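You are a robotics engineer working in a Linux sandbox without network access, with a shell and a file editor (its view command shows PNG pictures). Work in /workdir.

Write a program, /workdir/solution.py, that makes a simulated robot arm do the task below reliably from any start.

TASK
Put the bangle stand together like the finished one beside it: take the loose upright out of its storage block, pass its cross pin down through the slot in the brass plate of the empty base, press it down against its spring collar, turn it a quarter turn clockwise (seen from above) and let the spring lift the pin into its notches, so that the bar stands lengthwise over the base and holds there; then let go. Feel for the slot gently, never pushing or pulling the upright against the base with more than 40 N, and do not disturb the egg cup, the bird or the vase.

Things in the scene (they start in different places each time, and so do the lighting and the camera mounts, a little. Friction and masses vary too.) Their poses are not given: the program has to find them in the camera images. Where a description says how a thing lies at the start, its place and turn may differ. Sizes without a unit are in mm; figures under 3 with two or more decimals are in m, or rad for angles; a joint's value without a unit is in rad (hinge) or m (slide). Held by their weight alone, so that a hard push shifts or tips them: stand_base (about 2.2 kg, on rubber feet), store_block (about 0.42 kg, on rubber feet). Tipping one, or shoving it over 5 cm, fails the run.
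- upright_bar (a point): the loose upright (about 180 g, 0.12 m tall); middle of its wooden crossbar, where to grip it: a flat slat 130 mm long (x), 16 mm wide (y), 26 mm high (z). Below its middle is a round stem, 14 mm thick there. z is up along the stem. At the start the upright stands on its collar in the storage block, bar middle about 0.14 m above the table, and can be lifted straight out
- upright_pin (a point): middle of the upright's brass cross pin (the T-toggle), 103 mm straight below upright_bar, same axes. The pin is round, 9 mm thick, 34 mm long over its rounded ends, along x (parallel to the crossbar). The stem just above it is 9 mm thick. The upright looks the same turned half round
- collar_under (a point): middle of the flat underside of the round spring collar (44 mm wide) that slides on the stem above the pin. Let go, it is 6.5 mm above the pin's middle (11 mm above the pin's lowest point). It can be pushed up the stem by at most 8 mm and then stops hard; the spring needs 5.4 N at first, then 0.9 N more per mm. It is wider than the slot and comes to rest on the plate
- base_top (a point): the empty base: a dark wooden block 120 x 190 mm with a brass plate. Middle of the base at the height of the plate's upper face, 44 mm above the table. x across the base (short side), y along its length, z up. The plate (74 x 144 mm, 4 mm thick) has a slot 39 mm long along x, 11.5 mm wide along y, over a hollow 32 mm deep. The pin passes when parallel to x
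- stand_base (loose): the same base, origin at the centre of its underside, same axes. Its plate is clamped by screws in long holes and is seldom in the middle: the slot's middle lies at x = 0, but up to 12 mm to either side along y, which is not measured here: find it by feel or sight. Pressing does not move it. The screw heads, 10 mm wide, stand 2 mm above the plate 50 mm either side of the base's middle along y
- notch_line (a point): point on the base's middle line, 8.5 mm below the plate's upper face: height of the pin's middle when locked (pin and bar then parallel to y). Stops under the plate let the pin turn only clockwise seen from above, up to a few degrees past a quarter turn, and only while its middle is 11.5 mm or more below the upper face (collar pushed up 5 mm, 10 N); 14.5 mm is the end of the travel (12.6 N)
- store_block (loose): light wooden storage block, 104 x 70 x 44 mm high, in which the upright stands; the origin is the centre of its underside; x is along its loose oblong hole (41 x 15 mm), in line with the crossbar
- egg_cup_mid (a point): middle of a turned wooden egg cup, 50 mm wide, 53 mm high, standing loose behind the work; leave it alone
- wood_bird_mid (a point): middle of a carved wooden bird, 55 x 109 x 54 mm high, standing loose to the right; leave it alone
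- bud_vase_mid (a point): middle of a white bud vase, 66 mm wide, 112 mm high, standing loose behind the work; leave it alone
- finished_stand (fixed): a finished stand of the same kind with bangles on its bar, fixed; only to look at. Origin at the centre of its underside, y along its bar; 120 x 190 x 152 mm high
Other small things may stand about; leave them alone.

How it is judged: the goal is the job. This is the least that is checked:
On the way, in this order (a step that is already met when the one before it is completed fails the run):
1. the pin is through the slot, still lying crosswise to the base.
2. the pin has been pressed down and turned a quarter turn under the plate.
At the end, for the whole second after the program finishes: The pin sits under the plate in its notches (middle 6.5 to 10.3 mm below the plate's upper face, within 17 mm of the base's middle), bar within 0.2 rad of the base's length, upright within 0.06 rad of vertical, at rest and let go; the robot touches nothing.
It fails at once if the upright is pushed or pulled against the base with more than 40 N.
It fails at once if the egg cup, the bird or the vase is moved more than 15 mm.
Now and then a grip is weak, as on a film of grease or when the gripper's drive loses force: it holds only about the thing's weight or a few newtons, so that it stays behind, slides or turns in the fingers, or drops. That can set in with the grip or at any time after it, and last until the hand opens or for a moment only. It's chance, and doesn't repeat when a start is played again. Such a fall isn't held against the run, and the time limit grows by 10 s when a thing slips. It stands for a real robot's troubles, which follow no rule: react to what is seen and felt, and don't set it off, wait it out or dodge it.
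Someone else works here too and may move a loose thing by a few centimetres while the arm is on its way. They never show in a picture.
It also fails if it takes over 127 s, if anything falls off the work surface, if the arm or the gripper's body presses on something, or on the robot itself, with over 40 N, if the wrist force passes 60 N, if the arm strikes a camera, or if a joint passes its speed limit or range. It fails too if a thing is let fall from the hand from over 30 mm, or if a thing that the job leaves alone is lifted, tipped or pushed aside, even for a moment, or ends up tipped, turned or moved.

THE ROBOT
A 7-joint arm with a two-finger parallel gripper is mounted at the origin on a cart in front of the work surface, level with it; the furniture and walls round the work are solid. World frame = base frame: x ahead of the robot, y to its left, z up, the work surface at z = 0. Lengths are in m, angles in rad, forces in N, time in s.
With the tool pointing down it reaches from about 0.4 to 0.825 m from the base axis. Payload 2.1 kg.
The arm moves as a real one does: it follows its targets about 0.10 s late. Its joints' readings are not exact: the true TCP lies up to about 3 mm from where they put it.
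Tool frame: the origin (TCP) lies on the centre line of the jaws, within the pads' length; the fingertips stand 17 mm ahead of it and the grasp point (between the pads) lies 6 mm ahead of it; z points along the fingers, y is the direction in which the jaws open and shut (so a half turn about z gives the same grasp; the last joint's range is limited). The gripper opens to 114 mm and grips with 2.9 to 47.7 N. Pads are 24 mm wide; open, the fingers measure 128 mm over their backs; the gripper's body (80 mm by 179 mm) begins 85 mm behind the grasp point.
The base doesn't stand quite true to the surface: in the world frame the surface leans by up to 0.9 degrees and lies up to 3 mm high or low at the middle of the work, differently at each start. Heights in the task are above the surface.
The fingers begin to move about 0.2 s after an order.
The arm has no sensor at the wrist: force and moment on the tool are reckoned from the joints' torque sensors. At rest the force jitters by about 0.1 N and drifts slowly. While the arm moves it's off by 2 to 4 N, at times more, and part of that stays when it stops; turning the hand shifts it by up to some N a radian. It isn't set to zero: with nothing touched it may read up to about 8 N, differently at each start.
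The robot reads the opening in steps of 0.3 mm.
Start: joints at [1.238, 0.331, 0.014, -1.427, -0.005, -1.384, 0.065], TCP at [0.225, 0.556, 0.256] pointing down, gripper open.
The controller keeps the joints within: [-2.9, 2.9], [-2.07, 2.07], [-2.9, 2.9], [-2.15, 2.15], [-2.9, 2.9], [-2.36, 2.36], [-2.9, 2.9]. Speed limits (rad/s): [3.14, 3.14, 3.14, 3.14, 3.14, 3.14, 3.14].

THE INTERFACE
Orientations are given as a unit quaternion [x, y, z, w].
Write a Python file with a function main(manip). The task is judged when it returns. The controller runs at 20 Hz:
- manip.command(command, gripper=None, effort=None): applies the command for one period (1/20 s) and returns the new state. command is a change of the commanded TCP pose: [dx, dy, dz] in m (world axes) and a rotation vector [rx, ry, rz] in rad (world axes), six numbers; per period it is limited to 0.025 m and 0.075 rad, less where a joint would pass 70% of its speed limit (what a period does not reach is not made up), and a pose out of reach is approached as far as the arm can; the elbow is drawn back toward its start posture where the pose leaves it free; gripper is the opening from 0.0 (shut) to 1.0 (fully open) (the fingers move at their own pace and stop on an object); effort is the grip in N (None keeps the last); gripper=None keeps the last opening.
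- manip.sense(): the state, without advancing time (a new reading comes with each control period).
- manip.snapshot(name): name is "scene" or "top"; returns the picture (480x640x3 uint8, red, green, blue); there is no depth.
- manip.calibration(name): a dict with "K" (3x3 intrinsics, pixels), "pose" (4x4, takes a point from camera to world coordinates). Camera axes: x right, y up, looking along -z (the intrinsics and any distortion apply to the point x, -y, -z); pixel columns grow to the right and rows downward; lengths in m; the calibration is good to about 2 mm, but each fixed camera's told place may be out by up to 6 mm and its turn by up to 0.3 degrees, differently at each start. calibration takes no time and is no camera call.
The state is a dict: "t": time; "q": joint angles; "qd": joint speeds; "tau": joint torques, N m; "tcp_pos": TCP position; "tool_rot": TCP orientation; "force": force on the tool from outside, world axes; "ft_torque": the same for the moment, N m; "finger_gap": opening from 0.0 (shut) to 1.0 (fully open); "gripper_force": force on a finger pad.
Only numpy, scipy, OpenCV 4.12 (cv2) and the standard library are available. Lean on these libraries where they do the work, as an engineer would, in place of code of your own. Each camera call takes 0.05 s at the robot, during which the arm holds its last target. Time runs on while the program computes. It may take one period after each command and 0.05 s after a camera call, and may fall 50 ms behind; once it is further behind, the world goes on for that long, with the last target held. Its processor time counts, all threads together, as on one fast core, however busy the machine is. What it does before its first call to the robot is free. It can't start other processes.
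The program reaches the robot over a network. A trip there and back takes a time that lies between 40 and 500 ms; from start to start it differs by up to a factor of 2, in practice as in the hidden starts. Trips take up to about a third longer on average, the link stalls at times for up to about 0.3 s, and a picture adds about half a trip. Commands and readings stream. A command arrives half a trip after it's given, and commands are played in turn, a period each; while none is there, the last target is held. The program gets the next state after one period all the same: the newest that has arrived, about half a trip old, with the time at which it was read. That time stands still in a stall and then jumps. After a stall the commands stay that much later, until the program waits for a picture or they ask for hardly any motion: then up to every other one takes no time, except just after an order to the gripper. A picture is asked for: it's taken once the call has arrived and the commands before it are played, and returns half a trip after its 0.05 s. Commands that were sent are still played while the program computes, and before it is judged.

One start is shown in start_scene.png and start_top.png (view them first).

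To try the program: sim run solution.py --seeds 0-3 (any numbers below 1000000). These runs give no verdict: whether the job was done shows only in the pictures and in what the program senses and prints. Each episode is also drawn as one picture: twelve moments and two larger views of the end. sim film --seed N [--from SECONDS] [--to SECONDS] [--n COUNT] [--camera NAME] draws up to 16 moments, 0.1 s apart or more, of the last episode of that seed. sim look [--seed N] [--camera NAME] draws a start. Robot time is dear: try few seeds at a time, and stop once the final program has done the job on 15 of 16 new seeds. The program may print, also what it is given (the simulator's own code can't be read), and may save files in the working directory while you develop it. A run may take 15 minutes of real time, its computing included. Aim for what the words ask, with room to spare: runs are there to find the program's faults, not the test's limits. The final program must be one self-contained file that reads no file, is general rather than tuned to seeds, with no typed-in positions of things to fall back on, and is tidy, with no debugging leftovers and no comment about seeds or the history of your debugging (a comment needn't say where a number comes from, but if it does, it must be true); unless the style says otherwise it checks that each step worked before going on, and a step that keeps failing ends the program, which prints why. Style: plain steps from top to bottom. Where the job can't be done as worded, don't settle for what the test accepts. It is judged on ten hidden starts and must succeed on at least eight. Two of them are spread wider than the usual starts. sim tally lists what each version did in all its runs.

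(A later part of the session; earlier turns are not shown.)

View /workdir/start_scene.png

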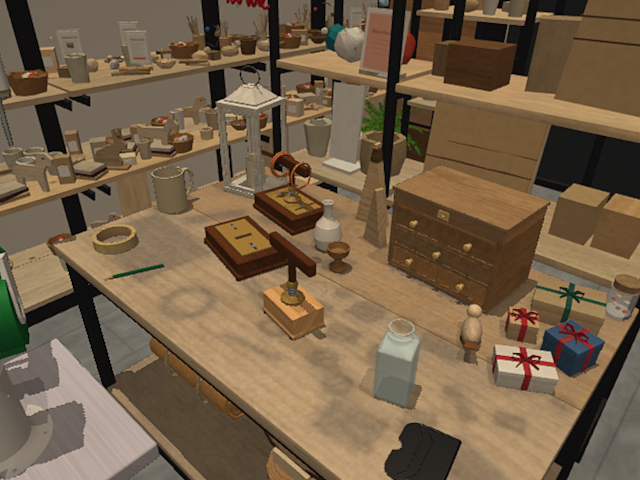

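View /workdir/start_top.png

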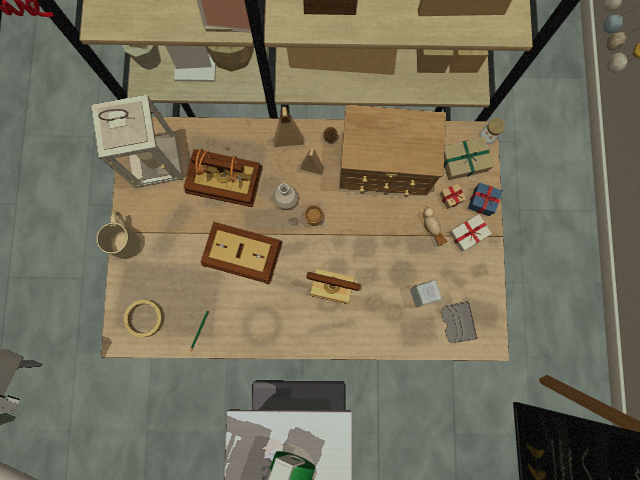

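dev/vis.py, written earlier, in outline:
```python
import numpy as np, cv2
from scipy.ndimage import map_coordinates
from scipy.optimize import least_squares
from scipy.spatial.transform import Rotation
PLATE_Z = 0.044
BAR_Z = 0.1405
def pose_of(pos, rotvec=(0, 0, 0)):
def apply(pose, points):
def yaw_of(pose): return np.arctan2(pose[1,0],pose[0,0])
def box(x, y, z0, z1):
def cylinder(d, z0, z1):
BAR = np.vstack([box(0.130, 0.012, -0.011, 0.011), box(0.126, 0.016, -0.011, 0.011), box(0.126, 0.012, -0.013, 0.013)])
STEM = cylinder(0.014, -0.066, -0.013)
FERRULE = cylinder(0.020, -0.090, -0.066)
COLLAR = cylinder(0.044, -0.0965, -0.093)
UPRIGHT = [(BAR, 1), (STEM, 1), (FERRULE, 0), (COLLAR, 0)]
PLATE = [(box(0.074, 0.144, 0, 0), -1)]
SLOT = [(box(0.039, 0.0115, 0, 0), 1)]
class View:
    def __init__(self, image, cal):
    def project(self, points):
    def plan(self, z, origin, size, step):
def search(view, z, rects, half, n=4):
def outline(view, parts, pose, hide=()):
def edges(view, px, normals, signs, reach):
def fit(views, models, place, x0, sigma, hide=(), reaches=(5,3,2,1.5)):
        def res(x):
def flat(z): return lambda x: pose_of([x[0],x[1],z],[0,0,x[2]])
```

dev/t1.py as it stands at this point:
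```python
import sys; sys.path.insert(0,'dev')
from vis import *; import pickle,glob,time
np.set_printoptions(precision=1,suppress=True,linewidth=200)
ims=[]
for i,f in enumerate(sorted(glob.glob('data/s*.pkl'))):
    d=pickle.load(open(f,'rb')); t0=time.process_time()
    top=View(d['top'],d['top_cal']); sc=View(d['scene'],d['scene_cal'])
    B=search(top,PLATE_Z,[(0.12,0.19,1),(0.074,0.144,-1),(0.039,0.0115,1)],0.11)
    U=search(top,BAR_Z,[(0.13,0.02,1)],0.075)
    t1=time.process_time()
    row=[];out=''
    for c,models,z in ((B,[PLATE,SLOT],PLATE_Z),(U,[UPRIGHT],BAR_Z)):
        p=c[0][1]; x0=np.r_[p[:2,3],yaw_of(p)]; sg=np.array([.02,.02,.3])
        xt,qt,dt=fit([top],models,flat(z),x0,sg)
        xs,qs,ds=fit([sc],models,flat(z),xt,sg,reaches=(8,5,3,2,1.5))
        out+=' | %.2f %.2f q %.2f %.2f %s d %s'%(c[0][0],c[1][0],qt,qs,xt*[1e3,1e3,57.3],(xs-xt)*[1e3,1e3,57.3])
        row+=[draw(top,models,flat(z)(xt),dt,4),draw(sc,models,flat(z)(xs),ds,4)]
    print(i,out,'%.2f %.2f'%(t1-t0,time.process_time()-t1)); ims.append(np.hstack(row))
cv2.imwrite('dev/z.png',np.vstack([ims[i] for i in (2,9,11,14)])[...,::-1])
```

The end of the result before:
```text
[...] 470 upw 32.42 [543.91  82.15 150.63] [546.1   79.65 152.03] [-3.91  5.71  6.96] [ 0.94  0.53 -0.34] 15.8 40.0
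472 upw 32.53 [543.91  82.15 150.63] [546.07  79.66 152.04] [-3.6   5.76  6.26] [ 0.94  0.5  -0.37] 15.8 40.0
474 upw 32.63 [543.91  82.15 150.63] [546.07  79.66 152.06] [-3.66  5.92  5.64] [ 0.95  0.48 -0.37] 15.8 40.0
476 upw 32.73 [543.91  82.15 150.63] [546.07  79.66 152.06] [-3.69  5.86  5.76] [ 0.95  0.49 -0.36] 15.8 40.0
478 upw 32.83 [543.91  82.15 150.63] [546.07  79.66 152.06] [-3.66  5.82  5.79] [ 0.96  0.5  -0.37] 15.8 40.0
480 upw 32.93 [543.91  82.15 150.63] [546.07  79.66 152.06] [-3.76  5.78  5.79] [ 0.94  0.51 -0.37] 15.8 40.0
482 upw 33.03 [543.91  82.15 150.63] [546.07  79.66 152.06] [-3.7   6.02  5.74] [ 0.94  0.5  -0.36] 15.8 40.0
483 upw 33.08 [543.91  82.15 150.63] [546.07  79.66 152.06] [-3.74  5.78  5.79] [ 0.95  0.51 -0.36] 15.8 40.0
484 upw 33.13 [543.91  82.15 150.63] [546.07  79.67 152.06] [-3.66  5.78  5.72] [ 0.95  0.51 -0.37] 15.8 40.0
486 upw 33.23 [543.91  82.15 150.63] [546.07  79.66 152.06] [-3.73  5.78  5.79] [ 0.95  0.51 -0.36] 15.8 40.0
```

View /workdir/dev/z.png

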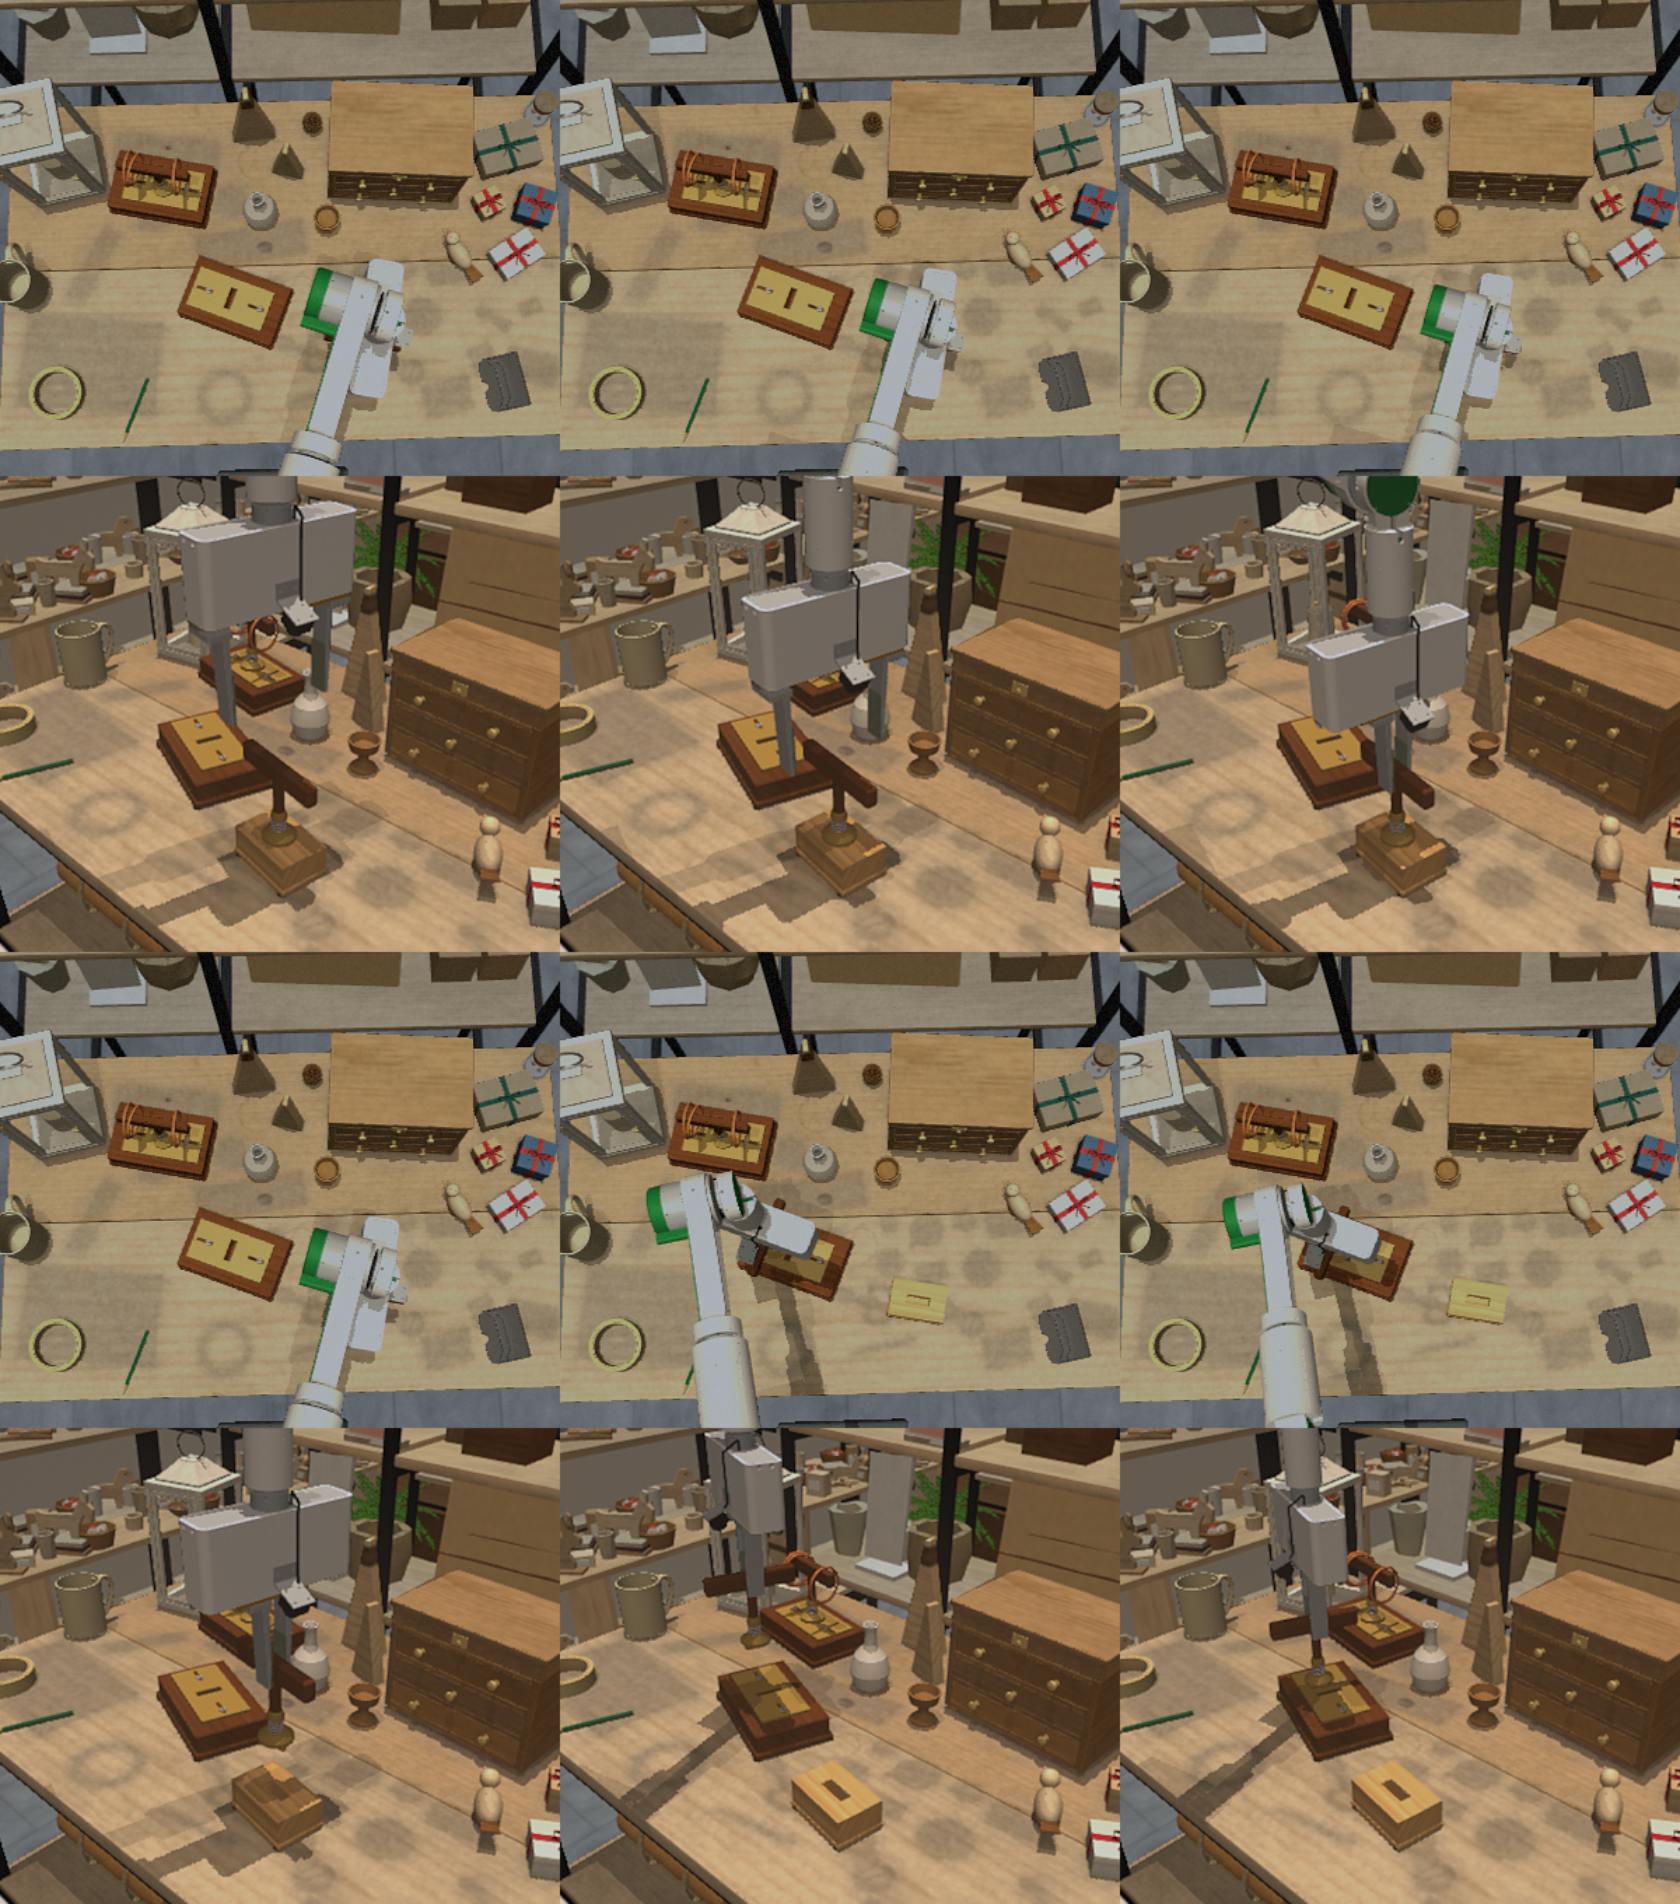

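```bash
cd /workdir; cat > dev/t2.py <<'E'
import sys; sys.path.insert(0,'dev')
from vis import *; import pickle
log,pics,cal=pickle.load(open('data/exp1.pk','rb'))
def hand(gap):
    return [(box(0.024,0.007,-0.07,0.017)+[0,s*(gap/2+0.0035),0],0) for s in (-1,1)]+[(box(0.05,0.179,-0.165,-0.079),0)]
ims=[]
for t in ['over','hover','down','lift','carry','touch']:
    v=View(pics[t][0][1],cal[1]); s=pics[t][1]
    T=pose_of(s['tcp_pos'],Rotation.from_quat(s['tool_rot']).as_rotvec())
    c=T@pose_of([0,0,-0.03])
    parts=[(p+[0,0,.03],k) for p,k in hand(s['finger_gap']*.114)]
    ims.append(draw(v,[parts],c,None,4,80))
cv2.imwrite('dev/z.png',np.vstack([np.hstack(ims[:3]),np.hstack(ims[3:])])[...,::-1])
E
python3 dev/t2.py
```

View /workdir/dev/z.png

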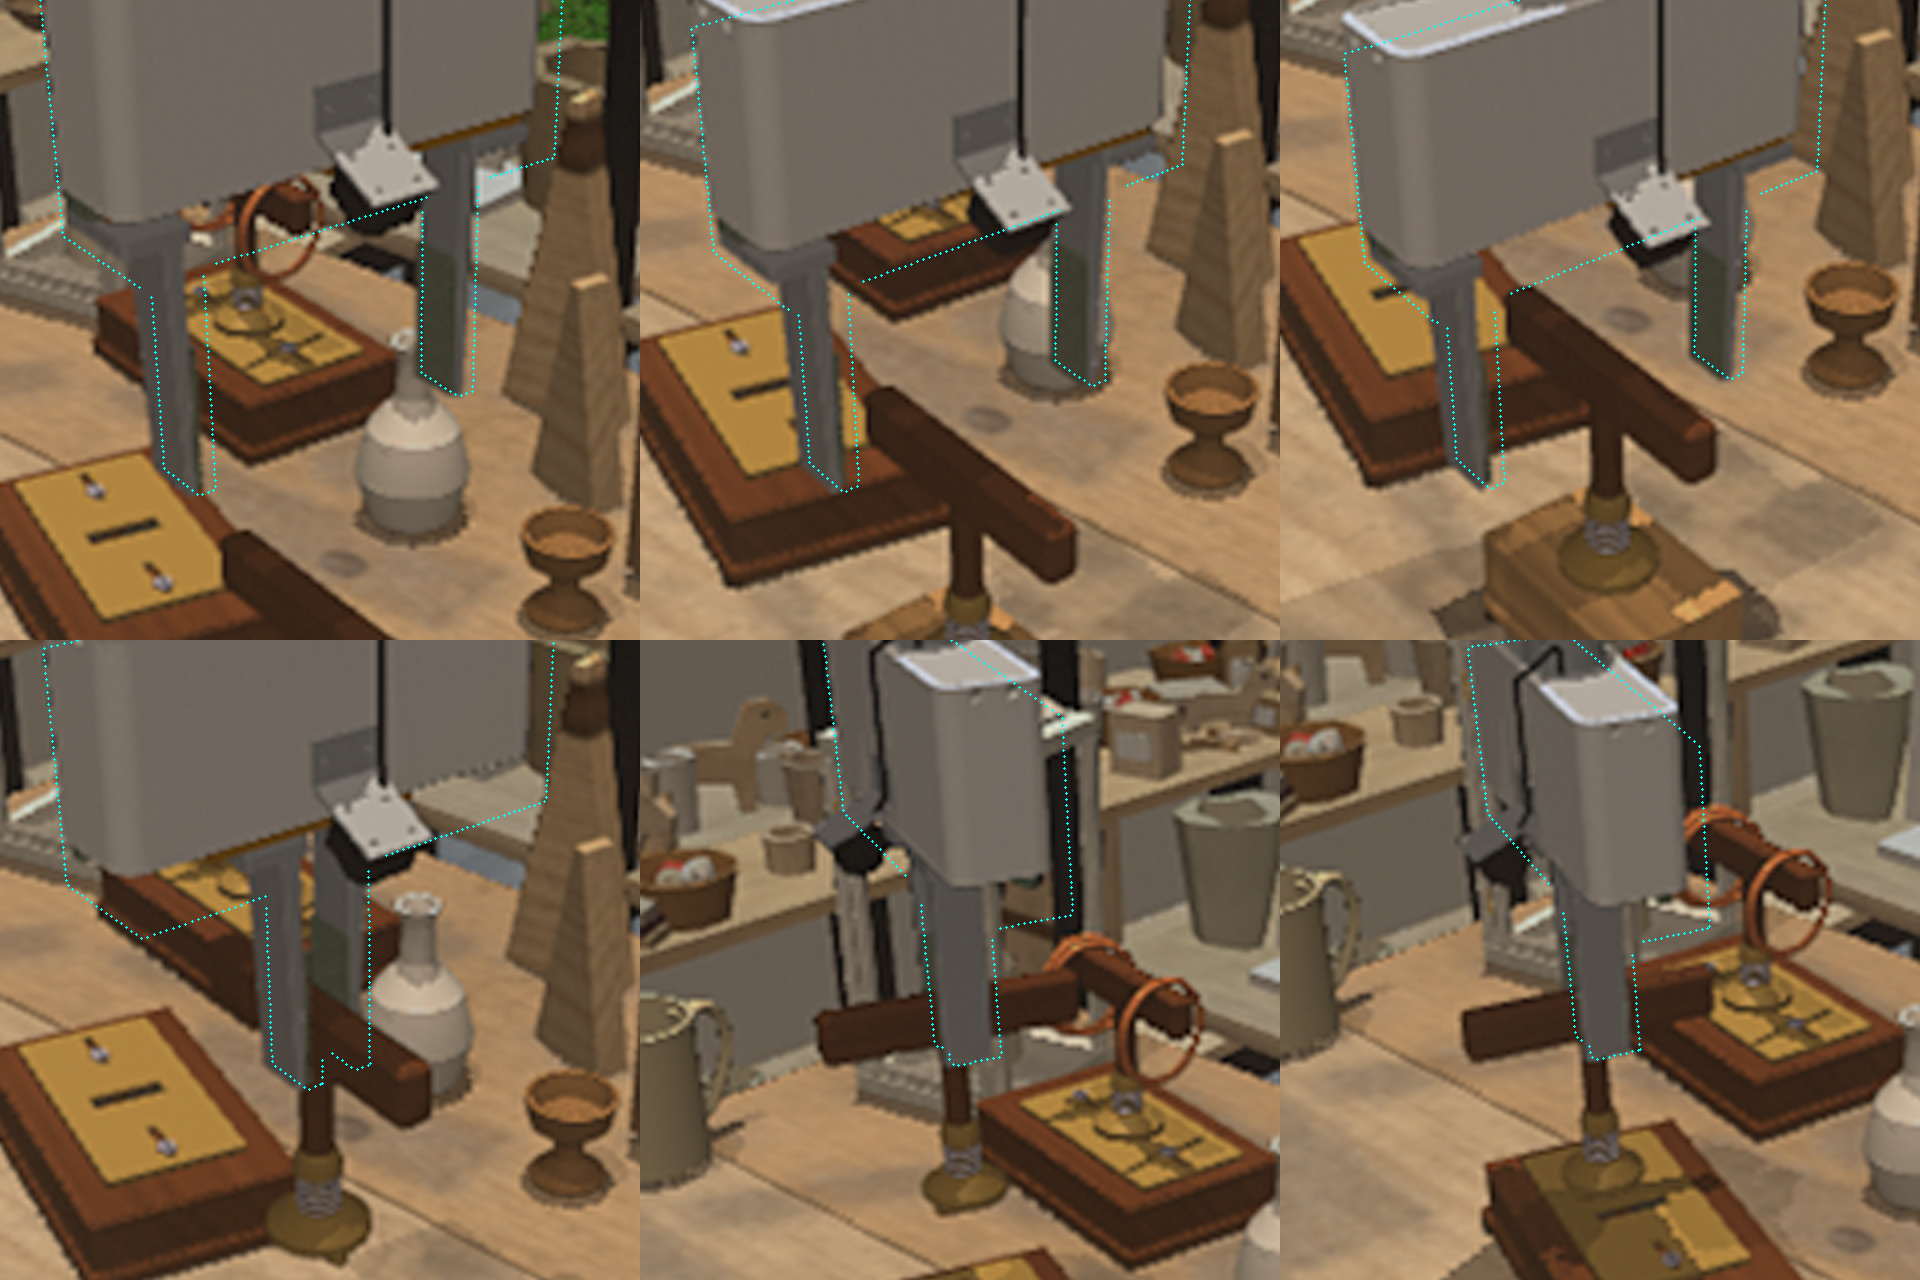

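```bash
cd /workdir; cat > dev/p1.py <<'E'
"""Put the bangle stand together: pick the upright, pass its pin through the slot, press, turn, let go.

Poses are 4x4 matrices; units are m, rad, N and s. An upright's pose is that of its bar's middle, a
plate's pose that of its slot's middle. The steps are in main(), at the end.
"""
import cv2
import numpy as np
from scipy.ndimage import map_coordinates
from scipy.optimize import least_squares
from scipy.spatial.transform import Rotation

PLATE_Z = 0.044           # top of the plate, and of the storage block, above the table
COLLAR_DROP = 0.0965      # bar's middle to the collar's underside
PIN_DROP = 0.1075         # bar's middle to the pin's lowest point
BAR_Z = PLATE_Z + COLLAR_DROP
BAR_WIDTH = 0.016
MAX_GAP = 0.114
UP = np.array([0.0, 0.0, 1.0])


class Failure(Exception):
    """A step keeps failing, so the program ends."""


# ---------------------------------------------------------------- poses and shapes

def pose_of(pos=(0, 0, 0), rotvec=(0, 0, 0)):
    pose = np.eye(4)
    pose[:3, :3] = cv2.Rodrigues(np.array(rotvec, float))[0]
    pose[:3, 3] = pos
    return pose


def level(pos, yaw):
    return pose_of(pos, yaw * UP)


def moved(pose, shift=(0, 0, 0), rotvec=(0, 0, 0)):
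    """The pose shifted, and turned about its own origin, in world axes."""
    result = pose_of(rotvec=rotvec) @ pose
    result[:3, 3] = pose[:3, 3] + shift
    return result


def difference(goal, start):
    """The shift and rotation vector that take start to goal."""
    turn = Rotation.from_matrix(goal[:3, :3] @ start[:3, :3].T)
    return np.r_[goal[:3, 3] - start[:3, 3], turn.as_rotvec()]


def apply(pose, points):
    return points @ pose[:3, :3].T + pose[:3, 3]


def yaw_of(pose):
    return np.arctan2(pose[1, 0], pose[0, 0])


def nearest_half_turn(yaw, wanted):
    return yaw + np.pi * np.round((wanted - yaw) / np.pi)


def box(x, y, z0, z1):
    return np.array([[i * x / 2, j * y / 2, z] for i in (-1, 1) for j in (-1, 1) for z in (z0, z1)])


def cylinder(width, z0, z1):
    angles = np.linspace(0, 2 * np.pi, 20, endpoint=False)
    return np.array([[width / 2 * np.cos(a), width / 2 * np.sin(a), z] for a in angles for z in (z0, z1)])


# A model is a list of convex parts, each with its contrast to what lies round it:
# 1 darker, -1 lighter, 0 either.
BAR = np.vstack([box(0.130, 0.012, -0.011, 0.011), box(0.126, 0.016, -0.011, 0.011),
                 box(0.126, 0.012, -0.013, 0.013)])
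UPRIGHT = [(BAR, 1), (cylinder(0.014, -0.066, -0.013), 1), (cylinder(0.020, -0.090, -0.066), 0),
           (cylinder(0.044, -COLLAR_DROP, -0.093), 0)]
PLATE = [(box(0.074, 0.144, 0, 0), -1), (box(0.039, 0.0115, 0, 0), 1)]


# ---------------------------------------------------------------- seeing

class Camera:
    def __init__(self, manip, name):
        calibration = manip.calibration(name)
        self.name, self.K, self.pose = name, np.array(calibration["K"]), np.array(calibration["pose"])

    def project(self, points):
        p = ((points - self.pose[:3, 3]) @ self.pose[:3, :3] * [1, -1, -1]) @ self.K.T
        return p[..., :2] / p[..., 2:]

    def ray(self, pixel):
        direction = self.pose[:3, :3] @ (np.linalg.solve(self.K, [*pixel, 1]) * [1, -1, -1])
        return direction / np.linalg.norm(direction)

    def at_height(self, pixel, z):
        ray = self.ray(pixel)
        return self.pose[:3, 3] + ray * (z - self.pose[2, 3]) / ray[2]


class View:
    """One picture, in which models are searched for and fitted by their outlines."""

    def __init__(self, camera, image, hidden=()):
        self.camera = camera
        self.hidden = [camera.project(points) for points in hidden]
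        rgb = image.astype(np.float32) + 4
        self.green = rgb[..., 1]
        # The dark wood is both darker and redder than what lies round it; shadows are only darker.
        redness = np.clip(np.log(rgb[..., 0] / self.green), 0.2, 0.7)
        tone = cv2.GaussianBlur(0.5 * np.log(self.green) - 2 * redness, (0, 0), 1.2)
        slope = np.dstack(np.gradient(tone)[::-1])
        self.slope = slope / (np.linalg.norm(slope, axis=2, keepdims=True) + 0.08)

    def outline(self, model, pose):
        """Points (in the model's frame) on the visible outline, their outward normals and contrasts."""
        pixels = [self.camera.project(apply(pose, corners)) for corners, _ in model]
        hulls = []
        for px in pixels + self.hidden:
            order = cv2.convexHull(np.float32(px), returnPoints=False)[:, 0]
            sides = np.roll(px[order], -1, axis=0) - px[order]
            lengths = np.linalg.norm(sides, axis=1)
            hulls.append((order, px[order], lengths, sides[:, ::-1] * [1, -1] / lengths[:, None]))
        found = []
        for i, (corners, contrast) in enumerate(model):
            order, _, lengths, normals = hulls[i]
            ends = np.cumsum(lengths)
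            along = np.arange(0.5, ends[-1], 1.5)
            side = np.searchsorted(ends, along)
            back = ((ends[side] - along) / lengths[side])[:, None]
            points = back * corners[order][side] + (1 - back) * corners[np.roll(order, -1)][side]
            px = self.camera.project(apply(pose, points))
            keep = np.ones(len(px), bool)
            for j, (_, vertices, _, outward) in enumerate(hulls):
                if j != i and (j >= len(model) or model[j][1] >= 0):      # the plate hides nothing
                    keep &= (px @ outward.T - (vertices * outward).sum(axis=1)).max(axis=1) > 1.5
            found.append((points[keep], normals[side][keep], np.full(keep.sum(), contrast)))
        return [np.concatenate(column) for column in zip(*found)]

    def search(self, model, poses, reach, count=1):
        """Slide each pose's outline up to `reach` pixels over the picture; return the best matches."""
        half = 90
        centre = self.camera.project(poses[0][:3, 3])
        size = 2 * (half + reach) + 1
        shift = np.float32([[1, 0, size // 2 - centre[0]], [0, 1, size // 2 - centre[1]]])
        area = cv2.warpAffine(self.slope, shift, (size, size))
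        scores = []
        for pose in poses:
            points, normals, contrasts = self.outline(model, pose)
            px = np.round(self.camera.project(apply(pose, points)) - centre).astype(int)
            px = np.clip(px + half, 0, 2 * half)
            template = np.zeros((2 * half + 1, 2 * half + 1, 2), np.float32)
            np.add.at(template, (px[:, 1], px[:, 0]), normals * contrasts[:, None])
            scores.append(cv2.matchTemplate(area, template, cv2.TM_CCORR) / max(np.abs(contrasts).sum(), 1))
        best, which = np.max(scores, axis=0), np.argmax(scores, axis=0)
        matches = []
        for _ in range(count):
            column, row = cv2.minMaxLoc(best)[3]
            pose = poses[which[row, column]].copy()
            pose[:3, 3] = self.camera.at_height(centre + [column - reach, row - reach], pose[2, 3])
            matches.append(pose)
            cv2.circle(best, (column, row), 8, -1, -1)
        return matches

    def edges(self, model, pose, reach):
        """Where the picture's edges lie near the outline, and how many outline points were tried."""
        points, normals, contrasts = self.outline(model, pose)
        px = self.camera.project(apply(pose, points))
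        t = np.arange(-reach - 1, reach + 1.01, 0.25)
        lines = px[:, None] + t[:, None] * normals[:, None]
        profile = map_coordinates(self.green, [lines[..., 1], lines[..., 0]], order=1, mode="nearest")
        step, t = profile[:, 8:] - profile[:, :-8], t[4:-4]
        step = np.where(contrasts[:, None] == 0, np.abs(step), step * contrasts[:, None])
        rows, peak = np.arange(len(px)), (step * np.exp(-0.3 * (t / reach) ** 2)).argmax(axis=1)
        height = step[rows, peak]
        weights = np.clip(step - 0.6 * height[:, None], 0, None) * (np.abs(t - t[peak, None]) <= 1.25) + 1e-9
        edge = px + normals * (weights @ t / weights.sum(axis=1))[:, None]
        good = (height > np.maximum(5, 0.18 * profile[rows, peak + 4])) & (peak > 0) & (peak < len(t) - 1)
        return points[good], normals[good], edge[good], len(px)


def fit(model, views, place, spread):
    """Fit parameters x, expected within `spread` of zero, so that the model at the poses place(x), one
    for each view, lies on the edges. Returns x and the share of the outline that found its edge."""
    x = np.zeros(len(spread))
    for reach in (4, 3, 2, 1.5):
        found = [view.edges(model, pose, reach) for view, pose in zip(views, place(x))]

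        def errors(x):
            misses = [((view.camera.project(apply(pose, points)) - edge) * normals).sum(axis=1)
                      for view, pose, (points, normals, edge, _) in zip(views, place(x), found)]
            return np.concatenate([x / spread] + misses)

        result = least_squares(errors, x, loss="cauchy", f_scale=reach / 4, x_scale=spread, max_nfev=8)
        x = result.x
    return x, np.sum(np.abs(result.fun[len(x):]) < 0.7) / max(sum(f[3] for f in found), 1)


def refine(view, model, pose):
    """Fit place and yaw, at the pose's height."""
    def place(x):
        return [moved(pose, [x[0], x[1], 0], x[2] * UP)]

    x, quality = fit(model, [view], place, np.array([0.02, 0.02, 0.3]))
    return place(x)[0], quality


def turned(pose, degrees):
    return [moved(pose, rotvec=np.radians(d) * UP) for d in degrees]


def triangulate(cameras, pixels, z, trust):
    """The point nearest the cameras' rays, drawn toward the height z with the weight `trust`."""
    across = [np.eye(3) - np.outer(c.ray(p), c.ray(p)) for c, p in zip(cameras, pixels)]
    wanted = [a @ c.pose[:3, 3] for a, c in zip(across, cameras)]
    return np.linalg.lstsq(np.vstack(across + [trust * UP]), np.hstack(wanted + [trust * z]), rcond=None)[0]


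def find(top, scene, model, z):
    """Search the work area from above and keep the match that both cameras bear out best.
    Returns its yaw, its origin's pixel in each camera and the quality."""
    middle = level([0.55, 0, z], 0)
    matches = []
    for guess in top.search(model, turned(middle, range(-90, 90, 6)), 170, count=6):
        above, quality = refine(top, model, guess)
        if quality > 0.5:
            aside, support = refine(scene, model, scene.search(model, [above], 14)[0])
            matches.append((quality + support, above, aside))
    print([round(m[0],2) for m in matches], end=' ')
    if not matches:
        return None
    quality, above, aside = max(matches, key=lambda match: match[0])
    return yaw_of(above), [top.camera.project(above[:3, 3]), scene.camera.project(aside[:3, 3])], quality / 2
E
cat > dev/t1.py <<'E'
import sys; sys.path.insert(0,'dev')
from p1 import *; import pickle,glob,time
np.set_printoptions(precision=1,suppress=True,linewidth=200,legacy='1.25')
class M:
    def __init__(s,d): s.d=d
    def calibration(s,n): return s.d[n+'_cal']
for i,f in enumerate(sorted(glob.glob('data/s*.pkl'))):
    d=pickle.load(open(f,'rb')); t0=time.process_time()
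    cams=[Camera(M(d),n) for n in ('top','scene')]; top,sc=[View(c,d[c.name]) for c in cams]
    print(i,end=' ')
    for model,z in ((PLATE,PLATE_Z),(UPRIGHT,BAR_Z)):
        yaw,px,q=find(top,sc,model,z); print(triangulate(cams,px,z,1.5)*1e3,round(yaw*57.3),end=' | ')
    print('%.2f'%(time.process_time()-t0))
E
OMP_NUM_THREADS=1 python3 dev/t1.py
```

```text
0 [1.96, 1.32] [ 464.8 -265.1   43.8] -20 | [1.71, 0.66] [566.8 251.5 140.4] -69 | 1.33
1 [1.79, 1.15] [515.9 220.   45.4] 5 | [1.75] [ 628.5 -101.3  141.1] -59 | 1.16
2 [2.0, 1.13] [ 441.7 -214.1   43.1] 20 | [1.68, 0.79] [539.6  68.7 140.7] 68 | 1.31
3 [1.92, 1.33, 1.49] [526.9 200.   43.6] -21 | [1.71, 0.86, 0.88] [ 544.1 -220.1  140.4] 74 | 1.41
4 [1.94, 1.43, 1.54, 1.44] [538.3  61.5  44.6] -22 | [1.67, 0.93, 0.92] [ 447.2 -168.7  141.6] 79 | 1.35
5 [1.93, 1.32] [510.  130.9  44.3] -26 | [1.84, 0.91, 0.89, 1.56] [ 445.6 -116.2  140.5] -86 | 1.40
6 [1.83, 1.28, 1.4] [488.6 154.   45.6] -12 | [1.68, 0.92, 0.85, 0.83] [ 560.  -100.   142.2] -47 | 1.43
7 [1.97, 1.23, 1.59] [ 372.9 -223.1   43.2] -14 | [1.89, 0.77, 0.79, 0.73] [522.  151.2 141. ] -88 | 1.43
8 [1.97, 1.4] [548.9 237.9  44.3] 15 | [1.8] [ 474.6 -265.8  141.5] 64 | 1.41
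9 [1.89, 1.42, 1.36] [ 423.6 -222.5   43.8] 14 | [1.75, 0.78, 0.7] [445.9  77.4 140.7] -69 | 1.43
10 [1.9, 1.24] [467.   18.7  45.3] -18 | [1.71, 0.86, 0.83, 0.72] [ 553.3 -271.5  141.6] -91 | 1.43
11 [1.99, 1.33] [562.1 159.1  43. ] -24 | [1.56, 0.91, 0.91] [ 565.2 -213.1  140.2] 48 | 1.52
12 [1.98, 1.41] [545.9 125.7  43. ] 8 | [1.7] [588.8 -78.4 140.2] -85 | 1.54
13 [1.99, 1.33] [531.4  72.4  43.9] 2 | [1.81, 0.81, 0.76] [ 544.9 -179.3  140.3] 47 | 1.32
14 [1.71, 1.2] [552.3 163.   44.1] 13 | [1.59] [478.2 -39.4 140.7] 86 | 1.35
15 [1.82, 1.13, 1.37] [450.   98.1  43.3] -23 | [1.73, 0.72, 0.75] [ 584.5 -248.9  139.2] -92 | 1.37
16 [1.98, 1.41] [523.1 185.   45.2] 12 | [1.66] [ 561.  -238.4  142.1] -88 | 1.31
17 [1.82, 1.11] [554.6 183.4  45.2] -22 | [1.73, 0.8, 0.82, 0.83] [ 494.  -296.1  141.2] 64 | 1.43
18 [1.99, 0.92, 1.15, 1.52] [ 474.5 -100.3   43.1] -22 | [1.76, 0.96, 0.74] [513.7 111.9 140.4] -71 | 1.33
19 [1.97, 1.24] [ 568.8 -143.2   42.2] -23 | [1.61] [509.3  67.9 139.4] 66 | 1.24
```

```bash
cd /workdir; python3 - <<'E'
s=open('dev/p1.py').read()
s=s[:s.index('def find(')]
open('dev/p1.py','w').write(s)
E
cat > dev/p2.py <<'E'
class Sighting:
    """A thing as both cameras saw it. Kept in pixels, so it gains from later camera corrections."""

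    def __init__(self, top, scene, model, z):
        matches = []
        for guess in top.search(model, turned(level([0.55, 0, z], 0), range(-90, 90, 6)), 170, count=6):
            above, quality = refine(top, model, guess)
            if quality > 0.5:
                aside, support = refine(scene, model, scene.search(model, [above], 14)[0])
                matches.append(((2 * quality + support) / 3, above, aside))
        self.quality, above, aside = max(matches, key=lambda match: match[0], default=(0, guess, guess))
        self.z, self.yaw, self.cameras = z, yaw_of(above), [top.camera, scene.camera]
        self.pixels = [top.camera.project(above[:3, 3]), scene.camera.project(aside[:3, 3])]

    def pose(self, trust):
        return level(triangulate(self.cameras, self.pixels, self.z, trust), self.yaw)


def track(view, model, pose):
    """Find a thing again that may have been moved by some centimetres. Returns pose and quality."""
    guesses = view.search(model, turned(pose, range(-30, 31, 6)), 45, count=2)
    fits = [refine(view, model, guess) for guess in guesses + view.search(model, [pose], 4)]
    return max(fits, key=lambda result: result[1])


def see_held(view, expected):
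    """How the held upright differs from its expected pose: the shift across the line of sight,
    the swing about the jaws' axis, and the quality."""
    sight = view.camera.ray(view.camera.project(expected[:3, 3]))
    across = null_space([sight])
    swings = [expected @ pose_of(rotvec=[0, swing, 0]) for swing in np.radians([0, -5, 5, -10, 10, -16, 16])]
    start = view.search(UPRIGHT, swings, 16)[0]

    def place(x):
        return [moved(start @ pose_of(rotvec=[0, x[2], 0]), across @ x[:2])]

    x, quality = fit(UPRIGHT, [view], place, np.array([0.01, 0.01, 0.1]))
    seen = place(x)[0]
    ray = view.camera.ray(view.camera.project(seen[:3, 3]))
    eye = view.camera.pose[:3, 3]
    shift = eye + ray * ((expected[:3, 3] - eye) @ sight) / (ray @ sight) - expected[:3, 3]
    return shift, difference(seen, expected)[3:] @ expected[:3, 1], quality


# ---------------------------------------------------------------- the robot

class Dropped(Exception):
    """The upright is no longer between the fingers."""


class Robot:
    """The hand's frame is the tool's turned half round about x: level when the fingers point down."""

    def __init__(self, manip):
        self.manip = manip
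        self.top, self.scene = Camera(manip, "top"), Camera(manip, "scene")
        self.state = manip.sense()
        self.target = self.hand
        self.park = self.hand
        self.grip = None                # the upright's pose in the hand, while it is held

    @property
    def hand(self):
        tool = pose_of(self.state["tcp_pos"], Rotation.from_quat(self.state["tool_rot"]).as_rotvec())
        return tool @ pose_of(rotvec=[np.pi, 0, 0])

    @property
    def upright(self):
        return self.hand @ self.grip

    @property
    def gap(self):
        return self.state["finger_gap"] * MAX_GAP

    def step(self, target=None, gripper=None, effort=None):
        target = self.target if target is None else target
        self.state = self.manip.command(difference(target, self.target), gripper, effort)
        self.target = target
        if self.grip is not None and self.gap < 0.006:
            self.grip = None
            raise Dropped

    def wait(self, seconds):
        for _ in range(round(seconds / PERIOD)):
            self.step()

    def force(self):
        readings = []
        for _ in range(4):
            self.step()
            readings.append(self.state["force"])
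        return np.mean(readings, axis=0)

    def settle(self):
        """Wait until the hand is at its target, or has had ample time to get there."""
        still = 0
        for _ in range(32):
            self.step()
            error = np.abs(difference(self.target, self.hand))
            still = still + 1 if error[:3].max() < 0.0004 and error[3:].max() < 0.005 else 0
            if still == 3:
                return

    def glide(self, goal, speed=0.25, turn_rate=0.9, about=np.eye(4), stop=None):
        """Stream a smooth straight move of the frame `about` (given in the hand) to goal.
        Returns False if stop() cut it short."""
        start = self.target @ about
        change = difference(goal, start)
        seconds = 1.2 * max(np.linalg.norm(change[:3]) / speed, np.linalg.norm(change[3:]) / turn_rate) + 0.3
        nearest = min(MIN_REACH, np.hypot(*start[:2, 3]), np.hypot(*goal[:2, 3]))
        for phase in np.linspace(0, np.pi, int(seconds / PERIOD) + 2)[1:]:
            share = (1 - np.cos(phase)) / 2
            pose = moved(start, share * change[:3], share * change[3:])
            pose[:2, 3] *= max(1, nearest / np.hypot(*pose[:2, 3]))
            self.step(pose @ np.linalg.inv(about))
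            if stop is not None and stop():
                return False
        return True

    def move(self, goal, speed=0.25):
        """Move through free space, and make up what the arm falls short."""
        for _ in range(3):
            self.glide(goal, speed)
            self.settle()
            error = np.abs(difference(goal, self.hand))
            if error[:3].max() < 0.001 and error[3:].max() < 0.01:
                return
            self.target = self.hand

    def feel(self, direction, distance, limit, zero, speed=0.006):
        """Creep up (1) or down (-1) until the hand has gone `distance` or meets `limit` newtons more
        than the reading `zero`. Returns whether it met them. The target never leads far."""
        end = self.hand[2, 3] + direction * distance
        for _ in range(int((distance / speed + 4) / PERIOD)):
            if direction * (zero[2] - self.state["force"][2]) > limit:
                return True
            left = direction * (end - self.hand[2, 3])
            if left < 0.0005:
                return False
            lead = direction * (self.target[2, 3] - self.hand[2, 3])
            go = speed * PERIOD if lead < 0.008 else 0
            self.step(moved(self.target, direction * go * UP))
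        return True

    def fingers(self, opening, effort=None):
        """Order an opening and wait until the fingers have come to rest."""
        self.step(gripper=opening / MAX_GAP, effort=effort)
        gaps = {}
        for count in range(60):
            self.step()
            gaps[self.state["t"]] = self.gap
            if count > 16 and len(gaps) > 4 and np.ptp(list(gaps.values())[-4:]) < 0.0004:
                return

    def look(self, camera):
        image = self.manip.snapshot(camera.name)
        self.step()
        reach = self.gap / 2 + 0.004
        parts = [box(0.026, 0.010, -0.018, 0.11) + [0, side * reach, 0] for side in (-1, 1)]
        parts.append(box(0.07, 0.18, 0.10, 0.20))
        return View(camera, image, [apply(self.hand, part) for part in parts])


def say(robot, *a):
    print('%.1f' % robot.state['t'], *a)


def main(manip):
    np.set_printoptions(precision=1, suppress=True, legacy='1.25')
    robot = Robot(manip)
    top, scene = robot.look(robot.top), robot.look(robot.scene)
    plate, loose = Sighting(top, scene, PLATE, PLATE_Z), Sighting(top, scene, UPRIGHT, BAR_Z)
    bar = loose.pose(1.5)
    bias = bar[:3, 3] - robot.scene.at_height(loose.pixels[1], BAR_Z)
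    bias[2] = 0
    bar[2, 3] = BAR_Z
    bearing = np.arctan2(bar[1, 3], bar[0, 3])
    bar = level(bar[:3, 3], nearest_half_turn(loose.yaw, bearing + 1.0))
    robot.move(moved(bar, 0.10 * UP))
    for h in (0.05, 0):
        robot.move(moved(bar, h * UP), 0.12)
        seen, q = track(robot.look(robot.scene), UPRIGHT, moved(bar, -bias))
        d = difference(moved(seen, bias), bar)
        say(robot, 'track', q, d * 1e3)
        if np.linalg.norm(d[:3]) > 0.003:
            bar = moved(seen, bias)
            robot.move(moved(bar, h * UP), 0.12)
    robot.fingers(0, 45)
    robot.grip = np.eye(4)
    o, sw, q = see_held(robot.look(robot.scene), robot.upright); say(robot, 'G', o * 1e3, sw * 57.3, q, robot.gap)
    robot.glide(moved(bar, 0.02 * UP), 0.05)
    up = moved(bar, 0.09 * UP)
    robot.move(up, 0.15)
    oa, sw, q = see_held(robot.look(robot.scene), robot.upright); say(robot, 'A', oa * 1e3, sw * 57.3, q)
    xa = robot.hand[:3, 0]
    robot.move(moved(up, rotvec=-np.pi / 2 * UP))
    ob, sw2, q = see_held(robot.look(robot.scene), robot.upright); say(robot, 'B', ob * 1e3, sw2 * 57.3, q)
    xb = robot.hand[:3, 0]
    sight = robot.scene.ray(robot.scene.project(up[:3, 3]))
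    P = np.eye(3) - np.outer(sight, sight)
    a = P @ (xb - xa)
    e = a @ (ob - oa) / (a @ a)
    say(robot, 'e', e * 1e3, 'res', (ob - oa - e * a) * 1e3)
    robot.grip = pose_of([e, 0, 0], [0, (sw + sw2) / 2, 0])
    robot.scene.pose[:3, 3] -= oa - e * P @ xa
    was = robot.scene.at_height(loose.pixels[1], BAR_Z)
    say(robot, 'grasp err', (was - loose.pose(1.5)[:3, 3]) * 1e3)
    robot.top.pose[:3, 3] += was - robot.top.at_height(loose.pixels[0], BAR_Z)
    slot = plate.pose(0.2)
    slot = level(slot[:3, 3], nearest_half_turn(plate.yaw, np.arctan2(slot[1, 3], slot[0, 3]) + 0.5))
    say(robot, 'slot', slot[:3, 3] * 1e3)
    inv = np.linalg.inv(robot.grip)
    robot.glide(moved(slot, (up[2, 3] - slot[2, 3]) * UP) @ inv)
    robot.move(moved(slot, (PIN_DROP + 0.03) * UP) @ inv, 0.15)
    view = robot.look(robot.scene)
    o, sw, q = see_held(view, robot.upright); say(robot, 'H', o * 1e3, sw * 57.3, q)
    robot.scene.pose[:3, 3] -= o
    slot[2, 3] = plate.pose(0.2)[2, 3]
    view.hidden += [robot.scene.project(apply(robot.upright, p)) for p, _ in UPRIGHT]
    s2, q = track(view, PLATE, slot); say(robot, 'slot2', s2[:3, 3] * 1e3, difference(s2, slot) * 1e3, q)
    slot = level(s2[:3, 3], yaw_of(slot))
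    robot.move(moved(slot, (PIN_DROP + 0.006) * UP) @ inv, 0.1)
    zero = robot.force()
    depth = lambda: (slot[2, 3] + PIN_DROP - robot.upright[2, 3]) * 1e3
    hit = robot.feel(-1, 0.012, 6, zero); robot.wait(0.6)
    say(robot, 'in', hit, depth(), robot.force() - zero)
    if depth() < 5:
        return
    hit = robot.feel(-1, 0.02, 15, zero); robot.wait(1.0)
    say(robot, 'press', hit, depth(), robot.force() - zero)
    robot.glide(moved(robot.target @ robot.grip, rotvec=-np.pi / 2 * UP), turn_rate=0.6, about=robot.grip)
    robot.wait(1.0)
    say(robot, 'turn', depth(), robot.force() - zero, difference(robot.target, robot.hand) * 1e3)
    hit = robot.feel(1, 0.012, 6, zero); robot.wait(1.0)
    say(robot, 'ease', hit, depth(), robot.force() - zero)
    robot.grip = None
    robot.fingers(0.07)
    robot.move(moved(robot.target, 0.1 * UP), 0.12)
    robot.look(robot.scene)
E
python3 - <<'E'
s=open('/workdir/dev/p1.py').read()
s=s.replace("from scipy.ndimage","from scipy.linalg import null_space\nfrom scipy.ndimage").replace("MAX_GAP = 0.114\n","MAX_GAP = 0.114\nMIN_REACH = 0.41\nPERIOD = 0.05\n")
open('/workdir/dev/p1.py','w').write(s)
E
cat > dev/wrap.py <<'E'

_main = main
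def main(manip):
    import pickle
    class Proxy:
        log=[]; pics=[]; cmd=np.zeros(6)
        def command(s,c,gripper=None,effort=None):
            st=manip.command(c,gripper,effort); s.cmd=s.cmd+c; s.log.append(dict(st,cmd=s.cmd)); return st
        def sense(s): return manip.sense()
        def calibration(s,n): return manip.calibration(n)
        def snapshot(s,n):
            im=manip.snapshot(n); s.pics.append((n,im,manip.sense())); return im
    p=Proxy(); cal={n:manip.calibration(n) for n in('top','scene')}
    key='%05d'%int(abs(cal['top']['pose'][0,3])*1e7%1e5)
    print('log',key)
    try: _main(p)
    finally: pickle.dump((p.log,p.pics,cal),open('/workdir/data/log_%s.pk'%key,'wb'))
E
cat > dev/show.py <<'E'
import pickle,numpy as np,sys
from scipy.spatial.transform import Rotation as R
np.set_printoptions(precision=2,suppress=True,linewidth=200)
log,pics,cal=pickle.load(open('data/log_%s.pk'%sys.argv[1],'rb'))
t0,t1,k=float(sys.argv[2]),float(sys.argv[3]),int(sys.argv[4])
L=[s for s in log if t0<=s['t']<=t1]; a=L[0]
for s in L[::k]:
    m=R.from_quat(s['tool_rot']).as_matrix()
    print('%.2f'%s['t'],'cmd',(s['cmd']-a['cmd'])[:3]*1e3,'%.1f'%((s['cmd']-a['cmd'])[5]*57.3),'pos',(s['tcp_pos']-a['tcp_pos'])*1e3,'%.1f'%(np.arctan2(m[1,0],m[0,0])*57.3),'F',s['force']-a['force'],'tau7 %.2f'%s['tau'][6],'%.1f %.1f'%(s['finger_gap']*114,s['gripper_force']))
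E
cat dev/p1.py dev/p2.py dev/wrap.py > dev/try.py; sim run dev/try.py --seeds 4-5
```

```text
seed 4: ran (50.69 s, 1.52 s of it while the program computed)
  peaks (forces smoothed over 0.04 s; joint_speed as a share of its limit): {'wrist_N': 23.47, 'joint_speed': 0.34}
  printed:
    log 69055
    11.8 track 0.8445945945945946 [-0.1  0.1  0.   0.   0.  13.2]
    14.8 track 0.831081081081081 [-0.1  0.   0.   0.   0.  12.1]
    16.8 G [-1.3  3.4  1.9] 0.3276636858333864 0.8067226890756303 0.01579372908226176
    19.6 A [-1.6  3.7  2.4] 0.48628056078490506 0.6893939393939394
    24.1 B [-1.9  4.6  3.2] 0.12169667655991133 0.777027027027027
    24.1 e -0.6728706493875659 res [0.3 0.2 0.7]
    24.1 grasp err [ 4.  -0.2 -0.3]
    24.1 slot [543.6  59.8  41.8]
    27.4 H [0.  0.3 0.4] 0.6910332840831589 0.8217054263565892
    27.4 slot2 [541.9  59.2  41.2] [-1.7 -0.6  0.   0.   0.  14.4] 0.8828828828828829
    31.9 in False 8.123710605325268 [ 0.3  4.8 -2.5]
    36.0 press True 18.216730873857973 [-2.8  7.8 20.6]
    40.6 turn 18.274329127717177 [ 5.1  6.  20.6] [ -3.7   0.9  -7.2   2.4   4.6 -10.1]
    45.4 ease True 11.39155451716145 [ 11.8   4.6 -14. ]
seed 5: ran (47.92 s, 1.41 s of it while the program computed)
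  peaks (forces smoothed over 0.04 s; joint_speed as a share of its limit): {'wrist_N': 24.52, 'joint_speed': 0.34}
  printed:
    log 94197
    10.6 track 0.9078014184397163 [ 0.1 -0.   0.   0.   0.  -4.7]
    12.6 track 0.7801418439716312 [ 0.2  0.2  0.   0.   0.  -3.4]
    14.7 G [ 0.  -0.2 -0.2] -0.4445557307017814 0.7238805970149254 0.01579372908226176
    17.5 A [0. 0. 0.] -0.9113781955087166 0.6388888888888888
    21.2 B [-0.2  0.2  0. ] -0.6435331324727676 0.7304964539007093
    21.2 e -0.17927177251349527 res [0. 0. 0.]
    21.2 grasp err [ 0.6 -0.6  0. ]
    21.2 slot [510.3 129.7  45.4]
    24.6 H [-0.6 -0.2 -1.3] -0.558820947032959 0.7368421052631579
    24.6 slot2 [509.6 129.5  47.1] [-0.7 -0.2 -0.   0.   0.   6.3] 0.9142857142857143
    29.2 in False 8.312706175429396 [1.9 4.5 0.2]
    33.2 press True 19.44771587986438 [-2.3  3.5 20.9]
    37.9 turn 19.495931261109266 [-4.  -1.4 20.6] [-2.6 -0.1 -6.   0.3  3.7 -2.8]
    42.6 ease True 8.948459630950062 [ -4.5  -5.  -25.5]
seed 4 drawn, picture: /workdir/pics/film_23_4.png
seed 5 drawn, picture: /workdir/pics/film_23_5.png
2 run
```

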